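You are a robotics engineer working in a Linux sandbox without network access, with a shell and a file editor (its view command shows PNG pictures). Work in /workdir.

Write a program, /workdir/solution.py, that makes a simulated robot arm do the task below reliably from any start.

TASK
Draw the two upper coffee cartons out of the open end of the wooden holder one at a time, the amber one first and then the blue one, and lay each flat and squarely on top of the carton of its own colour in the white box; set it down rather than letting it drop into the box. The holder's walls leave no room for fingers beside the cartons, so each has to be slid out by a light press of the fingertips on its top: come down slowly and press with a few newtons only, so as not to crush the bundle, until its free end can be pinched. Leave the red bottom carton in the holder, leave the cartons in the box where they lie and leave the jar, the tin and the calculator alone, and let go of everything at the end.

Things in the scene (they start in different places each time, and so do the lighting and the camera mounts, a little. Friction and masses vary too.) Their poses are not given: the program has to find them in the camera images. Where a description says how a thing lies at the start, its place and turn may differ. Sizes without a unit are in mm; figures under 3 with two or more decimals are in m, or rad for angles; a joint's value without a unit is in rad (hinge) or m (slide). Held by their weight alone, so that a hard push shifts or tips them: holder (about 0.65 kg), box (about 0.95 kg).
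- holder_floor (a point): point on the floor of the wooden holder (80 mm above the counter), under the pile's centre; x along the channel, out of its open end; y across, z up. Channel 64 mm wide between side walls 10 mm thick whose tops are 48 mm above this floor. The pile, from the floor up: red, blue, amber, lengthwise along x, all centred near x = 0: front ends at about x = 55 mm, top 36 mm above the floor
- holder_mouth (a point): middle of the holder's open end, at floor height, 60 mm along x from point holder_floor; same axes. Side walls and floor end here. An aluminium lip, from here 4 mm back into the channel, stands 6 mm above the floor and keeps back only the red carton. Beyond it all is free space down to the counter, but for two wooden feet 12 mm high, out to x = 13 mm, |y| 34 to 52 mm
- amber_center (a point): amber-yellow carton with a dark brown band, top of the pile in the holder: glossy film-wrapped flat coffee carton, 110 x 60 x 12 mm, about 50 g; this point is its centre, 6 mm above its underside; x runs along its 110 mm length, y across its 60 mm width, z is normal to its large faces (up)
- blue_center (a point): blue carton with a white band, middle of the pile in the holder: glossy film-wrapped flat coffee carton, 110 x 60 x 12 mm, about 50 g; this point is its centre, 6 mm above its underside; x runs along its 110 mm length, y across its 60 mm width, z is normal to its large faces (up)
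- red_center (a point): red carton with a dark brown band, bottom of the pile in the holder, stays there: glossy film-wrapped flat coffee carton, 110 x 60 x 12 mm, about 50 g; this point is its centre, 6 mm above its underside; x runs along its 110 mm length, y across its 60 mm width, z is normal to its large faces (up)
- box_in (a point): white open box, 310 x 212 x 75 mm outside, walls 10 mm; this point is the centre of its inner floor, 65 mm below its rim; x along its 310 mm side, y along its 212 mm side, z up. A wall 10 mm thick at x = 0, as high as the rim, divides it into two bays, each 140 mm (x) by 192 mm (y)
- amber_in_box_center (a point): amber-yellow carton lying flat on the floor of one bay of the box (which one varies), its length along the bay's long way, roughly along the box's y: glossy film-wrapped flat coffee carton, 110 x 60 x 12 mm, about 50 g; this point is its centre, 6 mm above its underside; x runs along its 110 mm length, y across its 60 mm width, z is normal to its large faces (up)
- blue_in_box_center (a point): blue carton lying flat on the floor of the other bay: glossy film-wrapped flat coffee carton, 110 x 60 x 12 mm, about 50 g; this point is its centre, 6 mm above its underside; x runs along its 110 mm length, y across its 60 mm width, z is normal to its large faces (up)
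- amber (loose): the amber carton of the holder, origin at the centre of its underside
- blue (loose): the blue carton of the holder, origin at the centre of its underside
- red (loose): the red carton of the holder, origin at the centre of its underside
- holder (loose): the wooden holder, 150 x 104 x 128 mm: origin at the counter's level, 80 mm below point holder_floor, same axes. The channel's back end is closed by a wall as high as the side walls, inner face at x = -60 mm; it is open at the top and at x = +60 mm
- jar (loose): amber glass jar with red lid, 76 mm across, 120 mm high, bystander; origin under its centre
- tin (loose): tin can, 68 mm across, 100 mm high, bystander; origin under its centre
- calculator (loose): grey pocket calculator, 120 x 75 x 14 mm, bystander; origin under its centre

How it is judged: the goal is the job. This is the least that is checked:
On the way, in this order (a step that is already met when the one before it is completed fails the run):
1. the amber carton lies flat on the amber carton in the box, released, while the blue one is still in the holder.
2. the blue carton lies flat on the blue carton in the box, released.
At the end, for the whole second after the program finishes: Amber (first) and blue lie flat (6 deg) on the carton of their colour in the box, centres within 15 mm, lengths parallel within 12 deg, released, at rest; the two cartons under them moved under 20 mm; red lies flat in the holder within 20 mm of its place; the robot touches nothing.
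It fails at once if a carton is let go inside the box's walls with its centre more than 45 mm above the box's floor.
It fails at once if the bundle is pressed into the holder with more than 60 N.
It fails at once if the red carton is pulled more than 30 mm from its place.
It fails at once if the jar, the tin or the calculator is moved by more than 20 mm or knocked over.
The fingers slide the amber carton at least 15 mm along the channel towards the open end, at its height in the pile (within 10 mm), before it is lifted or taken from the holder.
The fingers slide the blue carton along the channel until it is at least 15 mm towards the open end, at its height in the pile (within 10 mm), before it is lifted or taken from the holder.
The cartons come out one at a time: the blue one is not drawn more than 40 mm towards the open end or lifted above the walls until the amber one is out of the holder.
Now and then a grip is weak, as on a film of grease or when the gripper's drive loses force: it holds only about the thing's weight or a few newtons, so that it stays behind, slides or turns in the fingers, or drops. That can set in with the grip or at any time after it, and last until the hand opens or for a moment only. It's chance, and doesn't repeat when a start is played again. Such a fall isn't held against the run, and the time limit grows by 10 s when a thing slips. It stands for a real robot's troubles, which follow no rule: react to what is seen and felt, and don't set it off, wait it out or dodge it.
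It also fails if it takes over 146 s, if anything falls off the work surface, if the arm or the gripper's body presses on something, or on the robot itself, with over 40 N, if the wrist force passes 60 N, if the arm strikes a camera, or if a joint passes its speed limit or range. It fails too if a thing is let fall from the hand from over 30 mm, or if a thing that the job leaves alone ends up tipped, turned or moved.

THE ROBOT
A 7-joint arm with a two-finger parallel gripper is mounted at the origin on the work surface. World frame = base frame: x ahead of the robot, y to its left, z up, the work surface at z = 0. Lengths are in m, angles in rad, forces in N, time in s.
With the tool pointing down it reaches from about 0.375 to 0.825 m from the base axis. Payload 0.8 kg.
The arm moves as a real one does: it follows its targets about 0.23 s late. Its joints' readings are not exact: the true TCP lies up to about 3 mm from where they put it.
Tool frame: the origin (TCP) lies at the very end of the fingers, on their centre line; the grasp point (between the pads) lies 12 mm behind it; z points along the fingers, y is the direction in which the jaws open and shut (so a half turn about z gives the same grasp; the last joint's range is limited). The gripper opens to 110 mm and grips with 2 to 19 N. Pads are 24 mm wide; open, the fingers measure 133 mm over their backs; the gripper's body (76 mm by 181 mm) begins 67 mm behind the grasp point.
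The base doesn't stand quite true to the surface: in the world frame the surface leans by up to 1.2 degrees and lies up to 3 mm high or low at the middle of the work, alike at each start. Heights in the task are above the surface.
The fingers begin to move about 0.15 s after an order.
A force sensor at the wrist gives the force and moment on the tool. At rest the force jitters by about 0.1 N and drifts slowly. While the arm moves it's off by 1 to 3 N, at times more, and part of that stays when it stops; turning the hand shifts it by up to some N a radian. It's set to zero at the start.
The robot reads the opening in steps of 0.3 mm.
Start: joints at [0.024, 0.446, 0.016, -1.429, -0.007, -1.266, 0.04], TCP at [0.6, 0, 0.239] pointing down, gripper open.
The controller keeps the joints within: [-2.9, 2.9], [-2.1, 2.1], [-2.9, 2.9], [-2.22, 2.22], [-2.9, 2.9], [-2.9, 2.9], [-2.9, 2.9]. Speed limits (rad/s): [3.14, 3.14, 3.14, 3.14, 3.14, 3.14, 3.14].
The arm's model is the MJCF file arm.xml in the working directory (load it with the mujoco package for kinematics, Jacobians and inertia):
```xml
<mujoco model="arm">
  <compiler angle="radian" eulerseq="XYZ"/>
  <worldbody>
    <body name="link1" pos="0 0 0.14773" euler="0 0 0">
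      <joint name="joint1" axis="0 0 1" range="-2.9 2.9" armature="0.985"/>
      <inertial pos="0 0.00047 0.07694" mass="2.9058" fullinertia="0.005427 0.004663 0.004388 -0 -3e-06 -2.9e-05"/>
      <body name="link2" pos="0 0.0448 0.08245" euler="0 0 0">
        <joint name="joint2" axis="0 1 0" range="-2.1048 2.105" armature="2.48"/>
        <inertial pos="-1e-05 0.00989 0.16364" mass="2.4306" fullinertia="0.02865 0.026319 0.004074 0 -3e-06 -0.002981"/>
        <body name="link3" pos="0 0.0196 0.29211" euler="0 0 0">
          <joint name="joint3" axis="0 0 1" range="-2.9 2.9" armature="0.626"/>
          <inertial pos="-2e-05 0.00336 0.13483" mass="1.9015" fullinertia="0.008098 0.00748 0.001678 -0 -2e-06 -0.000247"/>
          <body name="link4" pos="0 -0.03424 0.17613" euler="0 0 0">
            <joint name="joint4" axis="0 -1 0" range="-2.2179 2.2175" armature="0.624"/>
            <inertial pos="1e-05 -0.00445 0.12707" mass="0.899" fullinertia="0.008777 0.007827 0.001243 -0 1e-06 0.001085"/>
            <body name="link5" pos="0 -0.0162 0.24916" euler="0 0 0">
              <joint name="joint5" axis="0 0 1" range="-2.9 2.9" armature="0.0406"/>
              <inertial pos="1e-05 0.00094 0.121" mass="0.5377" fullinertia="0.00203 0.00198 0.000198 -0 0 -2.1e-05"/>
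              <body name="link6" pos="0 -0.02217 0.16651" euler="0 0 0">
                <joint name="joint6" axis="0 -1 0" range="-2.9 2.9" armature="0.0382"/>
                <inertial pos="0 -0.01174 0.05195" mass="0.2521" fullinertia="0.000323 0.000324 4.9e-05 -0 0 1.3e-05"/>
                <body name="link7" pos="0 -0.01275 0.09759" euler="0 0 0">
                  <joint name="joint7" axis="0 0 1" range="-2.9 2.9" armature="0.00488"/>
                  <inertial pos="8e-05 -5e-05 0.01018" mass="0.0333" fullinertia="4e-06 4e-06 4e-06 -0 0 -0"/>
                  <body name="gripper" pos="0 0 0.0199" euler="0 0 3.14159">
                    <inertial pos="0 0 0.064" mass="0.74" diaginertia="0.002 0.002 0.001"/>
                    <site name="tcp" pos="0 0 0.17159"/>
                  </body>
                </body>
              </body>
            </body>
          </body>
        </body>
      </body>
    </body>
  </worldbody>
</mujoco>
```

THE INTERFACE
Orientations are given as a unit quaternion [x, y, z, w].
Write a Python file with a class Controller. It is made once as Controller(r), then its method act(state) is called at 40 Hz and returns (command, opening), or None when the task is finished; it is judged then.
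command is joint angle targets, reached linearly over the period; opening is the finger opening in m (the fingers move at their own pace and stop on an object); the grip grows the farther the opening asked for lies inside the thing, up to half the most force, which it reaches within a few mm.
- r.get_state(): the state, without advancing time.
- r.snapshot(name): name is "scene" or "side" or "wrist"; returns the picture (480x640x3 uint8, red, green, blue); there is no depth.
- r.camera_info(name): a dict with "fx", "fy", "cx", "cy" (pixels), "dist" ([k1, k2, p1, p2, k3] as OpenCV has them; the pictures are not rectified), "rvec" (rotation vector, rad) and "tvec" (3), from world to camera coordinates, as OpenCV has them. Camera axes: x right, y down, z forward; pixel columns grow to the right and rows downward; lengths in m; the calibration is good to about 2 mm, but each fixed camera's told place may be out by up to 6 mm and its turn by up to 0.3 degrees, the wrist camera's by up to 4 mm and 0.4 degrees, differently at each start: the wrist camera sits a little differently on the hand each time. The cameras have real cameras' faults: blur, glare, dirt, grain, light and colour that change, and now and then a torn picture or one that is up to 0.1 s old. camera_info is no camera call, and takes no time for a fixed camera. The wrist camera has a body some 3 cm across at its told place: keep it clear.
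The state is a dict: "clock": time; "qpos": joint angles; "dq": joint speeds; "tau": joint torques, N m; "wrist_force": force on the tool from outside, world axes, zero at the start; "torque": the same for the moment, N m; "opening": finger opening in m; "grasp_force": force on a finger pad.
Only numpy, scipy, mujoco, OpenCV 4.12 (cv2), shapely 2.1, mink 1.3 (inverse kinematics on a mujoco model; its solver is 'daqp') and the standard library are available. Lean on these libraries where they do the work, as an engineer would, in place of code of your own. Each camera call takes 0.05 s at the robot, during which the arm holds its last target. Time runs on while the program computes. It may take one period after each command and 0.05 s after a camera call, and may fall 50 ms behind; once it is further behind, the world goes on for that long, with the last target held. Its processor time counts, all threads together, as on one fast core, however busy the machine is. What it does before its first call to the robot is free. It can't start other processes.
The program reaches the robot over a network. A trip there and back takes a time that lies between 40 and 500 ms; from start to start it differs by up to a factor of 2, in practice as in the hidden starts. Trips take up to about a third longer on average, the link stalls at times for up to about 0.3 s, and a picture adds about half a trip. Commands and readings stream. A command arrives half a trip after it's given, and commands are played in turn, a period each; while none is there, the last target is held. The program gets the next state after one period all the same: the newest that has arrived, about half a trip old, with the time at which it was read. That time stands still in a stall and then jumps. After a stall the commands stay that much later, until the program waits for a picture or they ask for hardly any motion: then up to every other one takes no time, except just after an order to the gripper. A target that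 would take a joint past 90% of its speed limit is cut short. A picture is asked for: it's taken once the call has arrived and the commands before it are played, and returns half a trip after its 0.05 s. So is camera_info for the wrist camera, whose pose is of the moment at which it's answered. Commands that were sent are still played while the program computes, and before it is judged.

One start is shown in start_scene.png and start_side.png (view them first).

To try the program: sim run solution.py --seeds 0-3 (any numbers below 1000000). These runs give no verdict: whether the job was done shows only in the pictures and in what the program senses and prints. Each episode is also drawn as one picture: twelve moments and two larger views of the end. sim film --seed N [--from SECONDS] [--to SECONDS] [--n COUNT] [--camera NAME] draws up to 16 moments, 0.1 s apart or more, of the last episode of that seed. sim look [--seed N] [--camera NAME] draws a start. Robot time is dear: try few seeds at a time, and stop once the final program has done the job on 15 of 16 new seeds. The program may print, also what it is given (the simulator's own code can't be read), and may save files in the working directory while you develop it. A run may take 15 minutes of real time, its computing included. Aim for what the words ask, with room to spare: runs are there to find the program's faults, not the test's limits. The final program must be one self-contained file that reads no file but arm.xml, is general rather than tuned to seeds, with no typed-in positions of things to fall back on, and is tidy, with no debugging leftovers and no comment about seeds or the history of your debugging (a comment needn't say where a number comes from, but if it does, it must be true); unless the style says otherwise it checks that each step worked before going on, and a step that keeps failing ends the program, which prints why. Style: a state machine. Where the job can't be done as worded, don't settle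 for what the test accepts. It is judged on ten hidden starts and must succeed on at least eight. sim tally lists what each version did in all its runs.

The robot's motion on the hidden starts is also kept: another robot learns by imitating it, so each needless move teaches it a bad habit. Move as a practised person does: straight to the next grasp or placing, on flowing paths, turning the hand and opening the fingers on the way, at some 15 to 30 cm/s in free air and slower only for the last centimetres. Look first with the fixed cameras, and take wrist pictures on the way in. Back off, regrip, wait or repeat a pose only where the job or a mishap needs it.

```bash
cd /workdir; ls -la; sim --help; nproc; python -c "import mujoco,cv2,mink;print(mujoco.__version__,cv2.__version__)"
```

View /workdir/start_scene.png

View /workdir/start_side.png

```text
total 840
drwxr-xr-x  3 agent agent   4096 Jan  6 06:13 .
drwxr-xr-x 23 root  root    4096 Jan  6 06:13 ..
-rw-r--r--  1 agent agent   2380 Jan  1  1970 arm.xml
drwxr-xr-x  2 agent agent   4096 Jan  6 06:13 pics
-rw-r--r--  1 agent agent 440539 Jan  1  1970 start_scene.png
-rw-r--r--  1 agent agent 398413 Jan  1  1970 start_side.png
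usage: sim [-h] {run,look,film,tally} ...

positional arguments:
  {run,look,film,tally}

options:
  -h, --help            show this help message and exit
4
3.10.0 4.12.0
```

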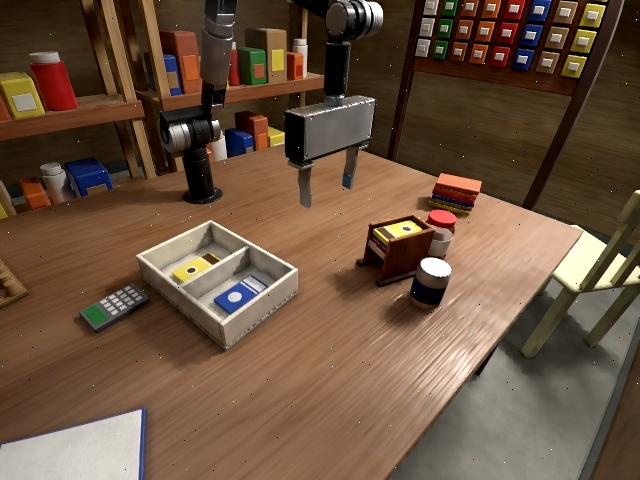

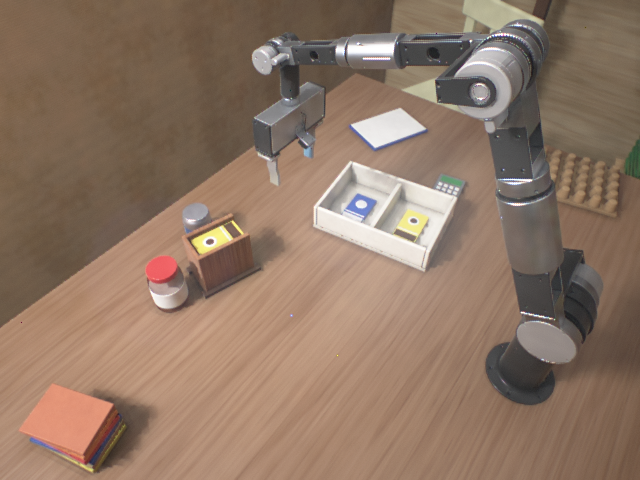

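```bash
cd /workdir; for c in run look film tally; do sim $c --help; done; ls pics; for s in 1 2 3 4 5 6; do sim look --seed $s; done; sim look --seed 1 --camera wrist; ls pics; pip list 2>/dev/null
```

```text
usage: sim run [-h] [--seeds SEEDS] [--film] program

positional arguments:
  program

options:
  -h, --help     show this help message and exit
  --seeds SEEDS
  --film
usage: sim look [-h] [--seed SEED] [--camera CAMERA]

options:
  -h, --help       show this help message and exit
  --seed SEED
  --camera CAMERA
usage: sim film [-h] [--seed SEED] [--from START] [--to STOP] [--n N]
                [--camera CAMERA]

options:
  -h, --help       show this help message and exit
  --seed SEED
  --from START
  --to STOP
  --n N
  --camera CAMERA
usage: sim tally [-h] [program]

positional arguments:
  program

options:
  -h, --help  show this help message and exit
picture: /workdir/pics/look_1.png
picture: /workdir/pics/look_2.png
picture: /workdir/pics/look_3.png
picture: /workdir/pics/look_4.png
picture: /workdir/pics/look_5.png
picture: /workdir/pics/look_6.png
picture: /workdir/pics/look_7.png
look_1.png
look_2.png
look_3.png
look_4.png
look_5.png
look_6.png
look_7.png
```

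```bash
cd /workdir; python -c "
import cv2,numpy as np
I=[cv2.imread(f'pics/look_{i}.png') for i in range(1,8)]
print([i.shape for i in I])
cv2.imwrite('m.png',np.vstack([np.hstack(I[:3]),np.hstack(I[3:6])]))"
```

View /workdir/m.png

View /workdir/pics/look_7.png

```text
[(480, 640, 3), (480, 640, 3), (480, 640, 3), (480, 640, 3), (480, 640, 3), (480, 640, 3), (480, 640, 3)]
```

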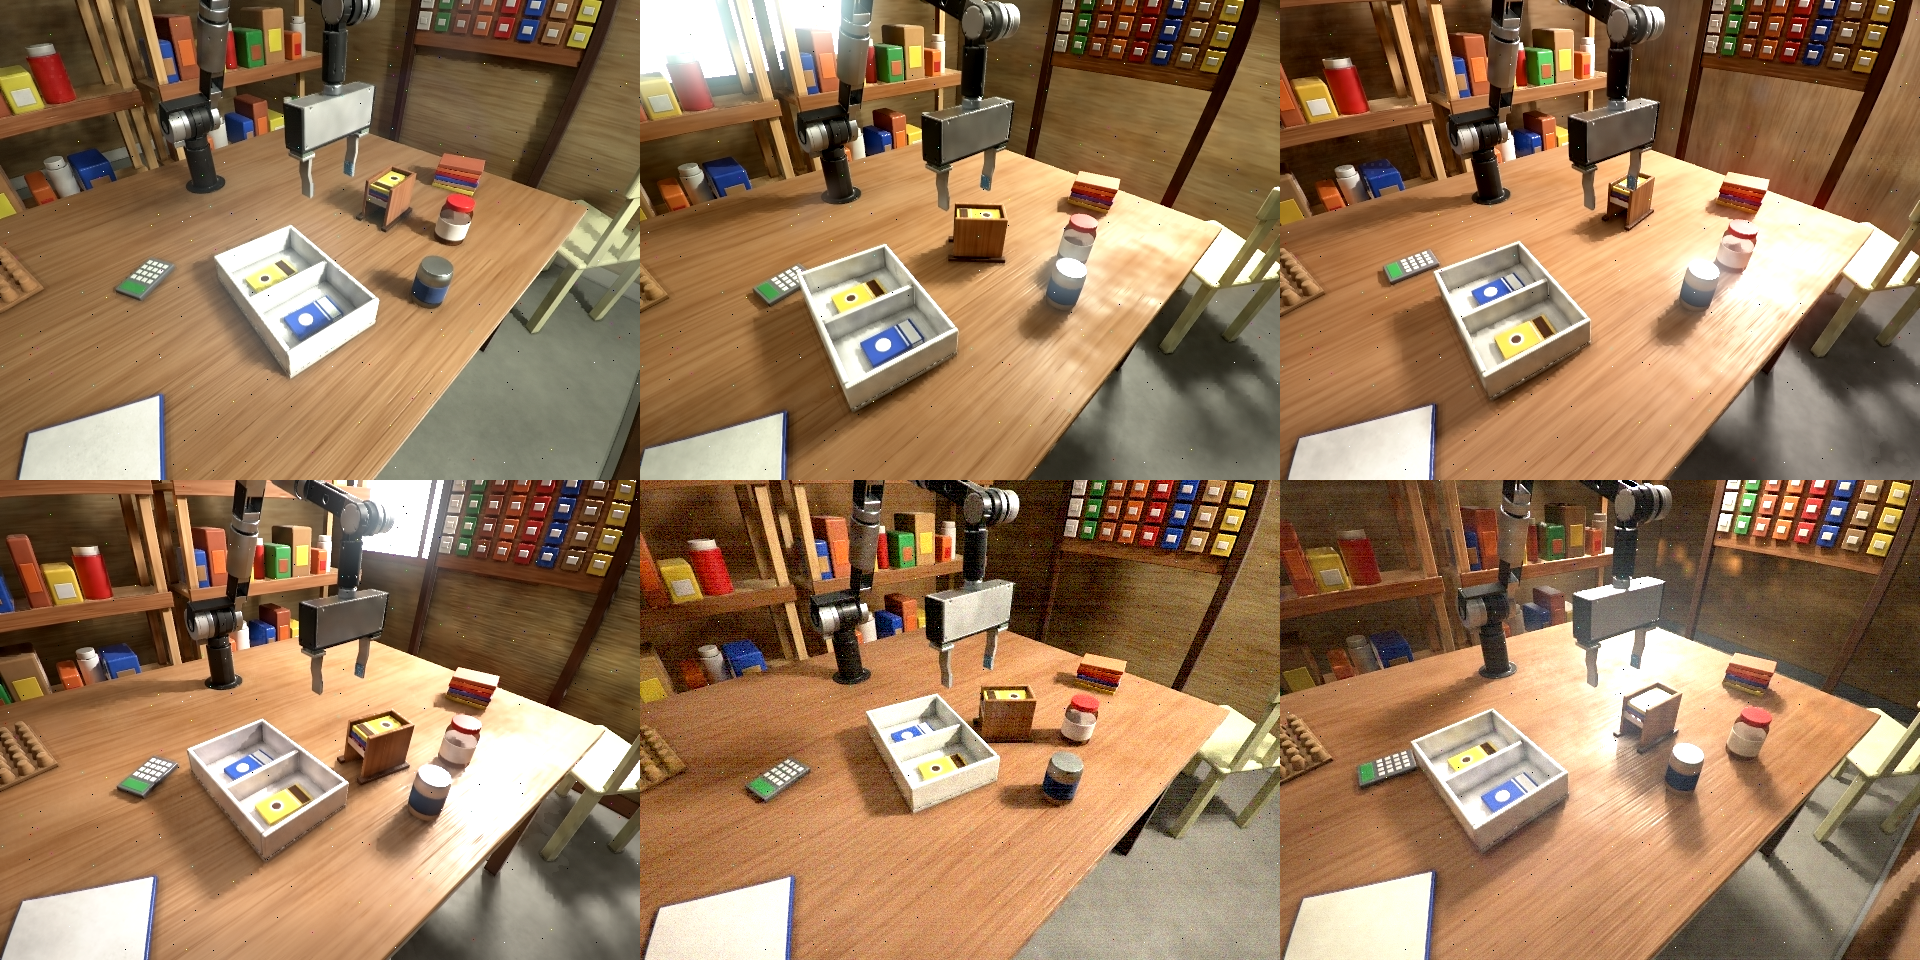

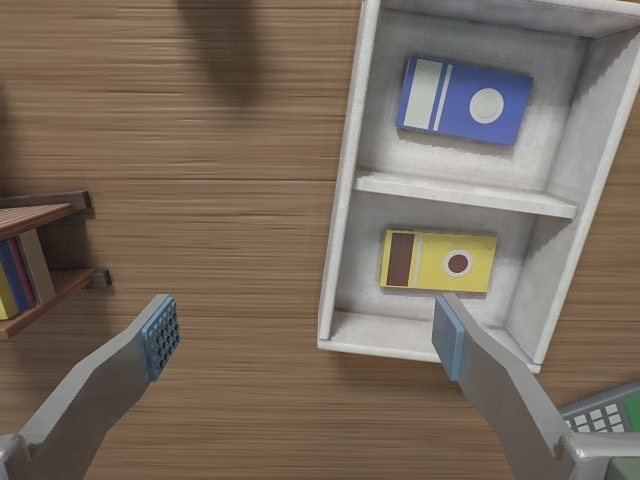

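```bash
cd /workdir; mkdir -p data; cat > probe.py <<'E'
import numpy as np,pickle,glob,time,os
class Controller:
    def __init__(s,r):
        s.r=r; d={}; d['s0']=r.get_state(); t=[d['s0']['clock']]
        for c in('scene','side','wrist'):
            d[c]=r.snapshot(c); t.append(r.get_state()['clock']); d[c+'_info']=r.camera_info(c); t.append(r.get_state()['clock'])
        d['s1']=r.get_state(); print(np.round(t,3))
        import hashlib
        pickle.dump(d,open(f'/workdir/data/start_{int(time.time()*1000)}_{hashlib.md5(d["scene"].tobytes()).hexdigest()[:4]}.pkl','wb'))
    def act(s,st): return None
E
time sim run probe.py --seeds 0-11; ls data pics
python -c "
import pickle,glob,numpy as np
np.set_printoptions(precision=4,suppress=True)
d=pickle.load(open(sorted(glob.glob('data/start*'))[0],'rb'))
for k in d:
  if k not in('scene','side','wrist'):print(k,d[k])"
```

```text
seed 0: ran (3.85 s)
  peaks (forces smoothed over 0.04 s; joint_speed as a share of its limit): {'wrist_N': 0.07, 'joint_speed': 0.0}
  printed:
    [0.    0.483 0.483 1.183 1.183 1.9   2.333]
seed 1: ran (4.11 s)
  peaks (forces smoothed over 0.04 s; joint_speed as a share of its limit): {'wrist_N': 0.07, 'joint_speed': 0.0}
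  printed:
    [0.    0.542 0.542 1.325 1.325 2.083 2.575]
seed 2: ran (2.92 s)
  peaks (forces smoothed over 0.04 s; joint_speed as a share of its limit): {'wrist_N': 0.07, 'joint_speed': 0.0}
  printed:
    [0.    0.317 0.317 0.775 0.775 1.225 1.492]
seed 3: ran (3.17 s)
  peaks (forces smoothed over 0.04 s; joint_speed as a share of its limit): {'wrist_N': 0.07, 'joint_speed': 0.0}
  printed:
    [0.    0.358 0.358 0.883 0.883 1.392 1.717]
seed 4: ran (4.23 s)
  peaks (forces smoothed over 0.04 s; joint_speed as a share of its limit): {'wrist_N': 0.07, 'joint_speed': 0.0}
  printed:
    [0.    0.558 0.558 1.367 1.367 2.167 2.675]
seed 5: ran (3.19 s)
  peaks (forces smoothed over 0.04 s; joint_speed as a share of its limit): {'wrist_N': 0.07, 'joint_speed': 0.0}
  printed:
    [0.    0.358 0.358 0.892 0.892 1.417 1.733]
seed 6: ran (3.12 s)
  peaks (forces smoothed over 0.04 s; joint_speed as a share of its limit): {'wrist_N': 0.07, 'joint_speed': 0.0}
  printed:
    [0.    0.35  0.35  0.858 0.858 1.358 1.667]
seed 7: ran (3.56 s)
  peaks (forces smoothed over 0.04 s; joint_speed as a share of its limit): {'wrist_N': 0.07, 'joint_speed': 0.0}
  printed:
    [0.    0.425 0.425 1.05  1.05  1.683 2.067]
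seed 8: ran (3.28 s)
  peaks (forces smoothed over 0.04 s; joint_speed as a share of its limit): {'wrist_N': 0.07, 'joint_speed': 0.0}
  printed:
    [0.    0.392 0.392 0.933 0.933 1.483 1.808]
seed 9: ran (3.03 s)
  peaks (forces smoothed over 0.04 s; joint_speed as a share of its limit): {'wrist_N': 0.07, 'joint_speed': 0.0}
  printed:
    [0.    0.333 0.333 0.808 0.808 1.292 1.583]
seed 10: ran (3.18 s)
  peaks (forces smoothed over 0.04 s; joint_speed as a share of its limit): {'wrist_N': 0.07, 'joint_speed': 0.0}
  printed:
    [0.    0.367 0.367 0.883 0.883 1.408 1.725]
seed 11: ran (3.61 s)
  peaks (forces smoothed over 0.04 s; joint_speed as a share of its limit): {'wrist_N': 0.07, 'joint_speed': 0.0}
  printed:
    [0.    0.45  0.45  1.083 1.083 1.725 2.117]
12 run
data:
start_1799216137602_28cb.pkl
start_1799216137720_f58c.pkl
start_1799216139275_6bd0.pkl
start_1799216141898_5b39.pkl
start_1799216144284_3e91.pkl
start_1799216145083_2300.pkl
start_1799216145647_3359.pkl
start_1799216149576_9f3f.pkl
start_1799216152804_a4d8.pkl
start_1799216153341_c88c.pkl
start_1799216154001_a0de.pkl
start_1799216157098_3476.pkl

pics:
look_1.png
look_2.png
look_3.png
look_4.png
look_5.png
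look_6.png
look_7.png
s0 {'clock': 0.0, 'qpos': array([ 0.0242,  0.4468,  0.0157, -1.4301, -0.0068, -1.2662,  0.0404]), 'dq': array([ 0.0005,  0.0002,  0.0005, -0.0007,  0.0003,  0.001 ,  0.0001]), 'tau': array([  0.1534, -20.7775,  -0.4556,   6.9445,  -0.3148,  -0.0087,
        -0.0009]), 'wrist_force': array([0., 0., 0.]), 'torque': array([ 0.0017,  0.0087, -0.0047]), 'grasp_force': 0.0, 'opening': 0.109682}
scene_info {'fx': 325.02, 'fy': 323.2, 'cx': 297.21, 'cy': 246.1, 'dist': array([ 0.021, -0.033,  0.   ,  0.   ,  0.   ]), 'rvec': array([ 2.0556,  0.9293, -0.4645]), 'tvec': array([-0.3382, -0.1738,  1.1483])}
side_info {'fx': 489.59, 'fy': 489.59, 'cx': 316.41, 'cy': 217.19, 'dist': array([0., 0., 0., 0., 0.]), 'rvec': array([ 0.8834, -2.5656,  1.0736]), 'tvec': array([0.4114, 0.3387, 0.9942])}
wrist_info {'fx': 392.52, 'fy': 392.01, 'cx': 320.34, 'cy': 238.27, 'dist': array([-0.0522,  0.0589,  0.0006,  0.0011, -0.0197]), 'rvec': array([-2.0557,  2.0536,  0.3198]), 'tvec': array([-0.0047,  0.5312,  0.5787])}
s1 {'clock': 1.4917, 'qpos': array([ 0.0242,  0.4463,  0.0156, -1.4301, -0.0069, -1.2662,  0.0404]), 'dq': array([ 0.0003,  0.    , -0.0004, -0.0005, -0.0009, -0.0014, -0.0004]), 'tau': array([  0.1588, -21.9125,  -0.4596,   6.9483,  -0.3177,  -0.0055,
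        -0.0111]), 'wrist_force': array([ 0.1746,  0.1386, -0.0011]), 'torque': array([ 0.0185,  0.0146, -0.0017]), 'grasp_force': 0.0, 'opening': 0.109682}

real	0m27.751s
user	0m0.019s
sys	0m0.185s
```

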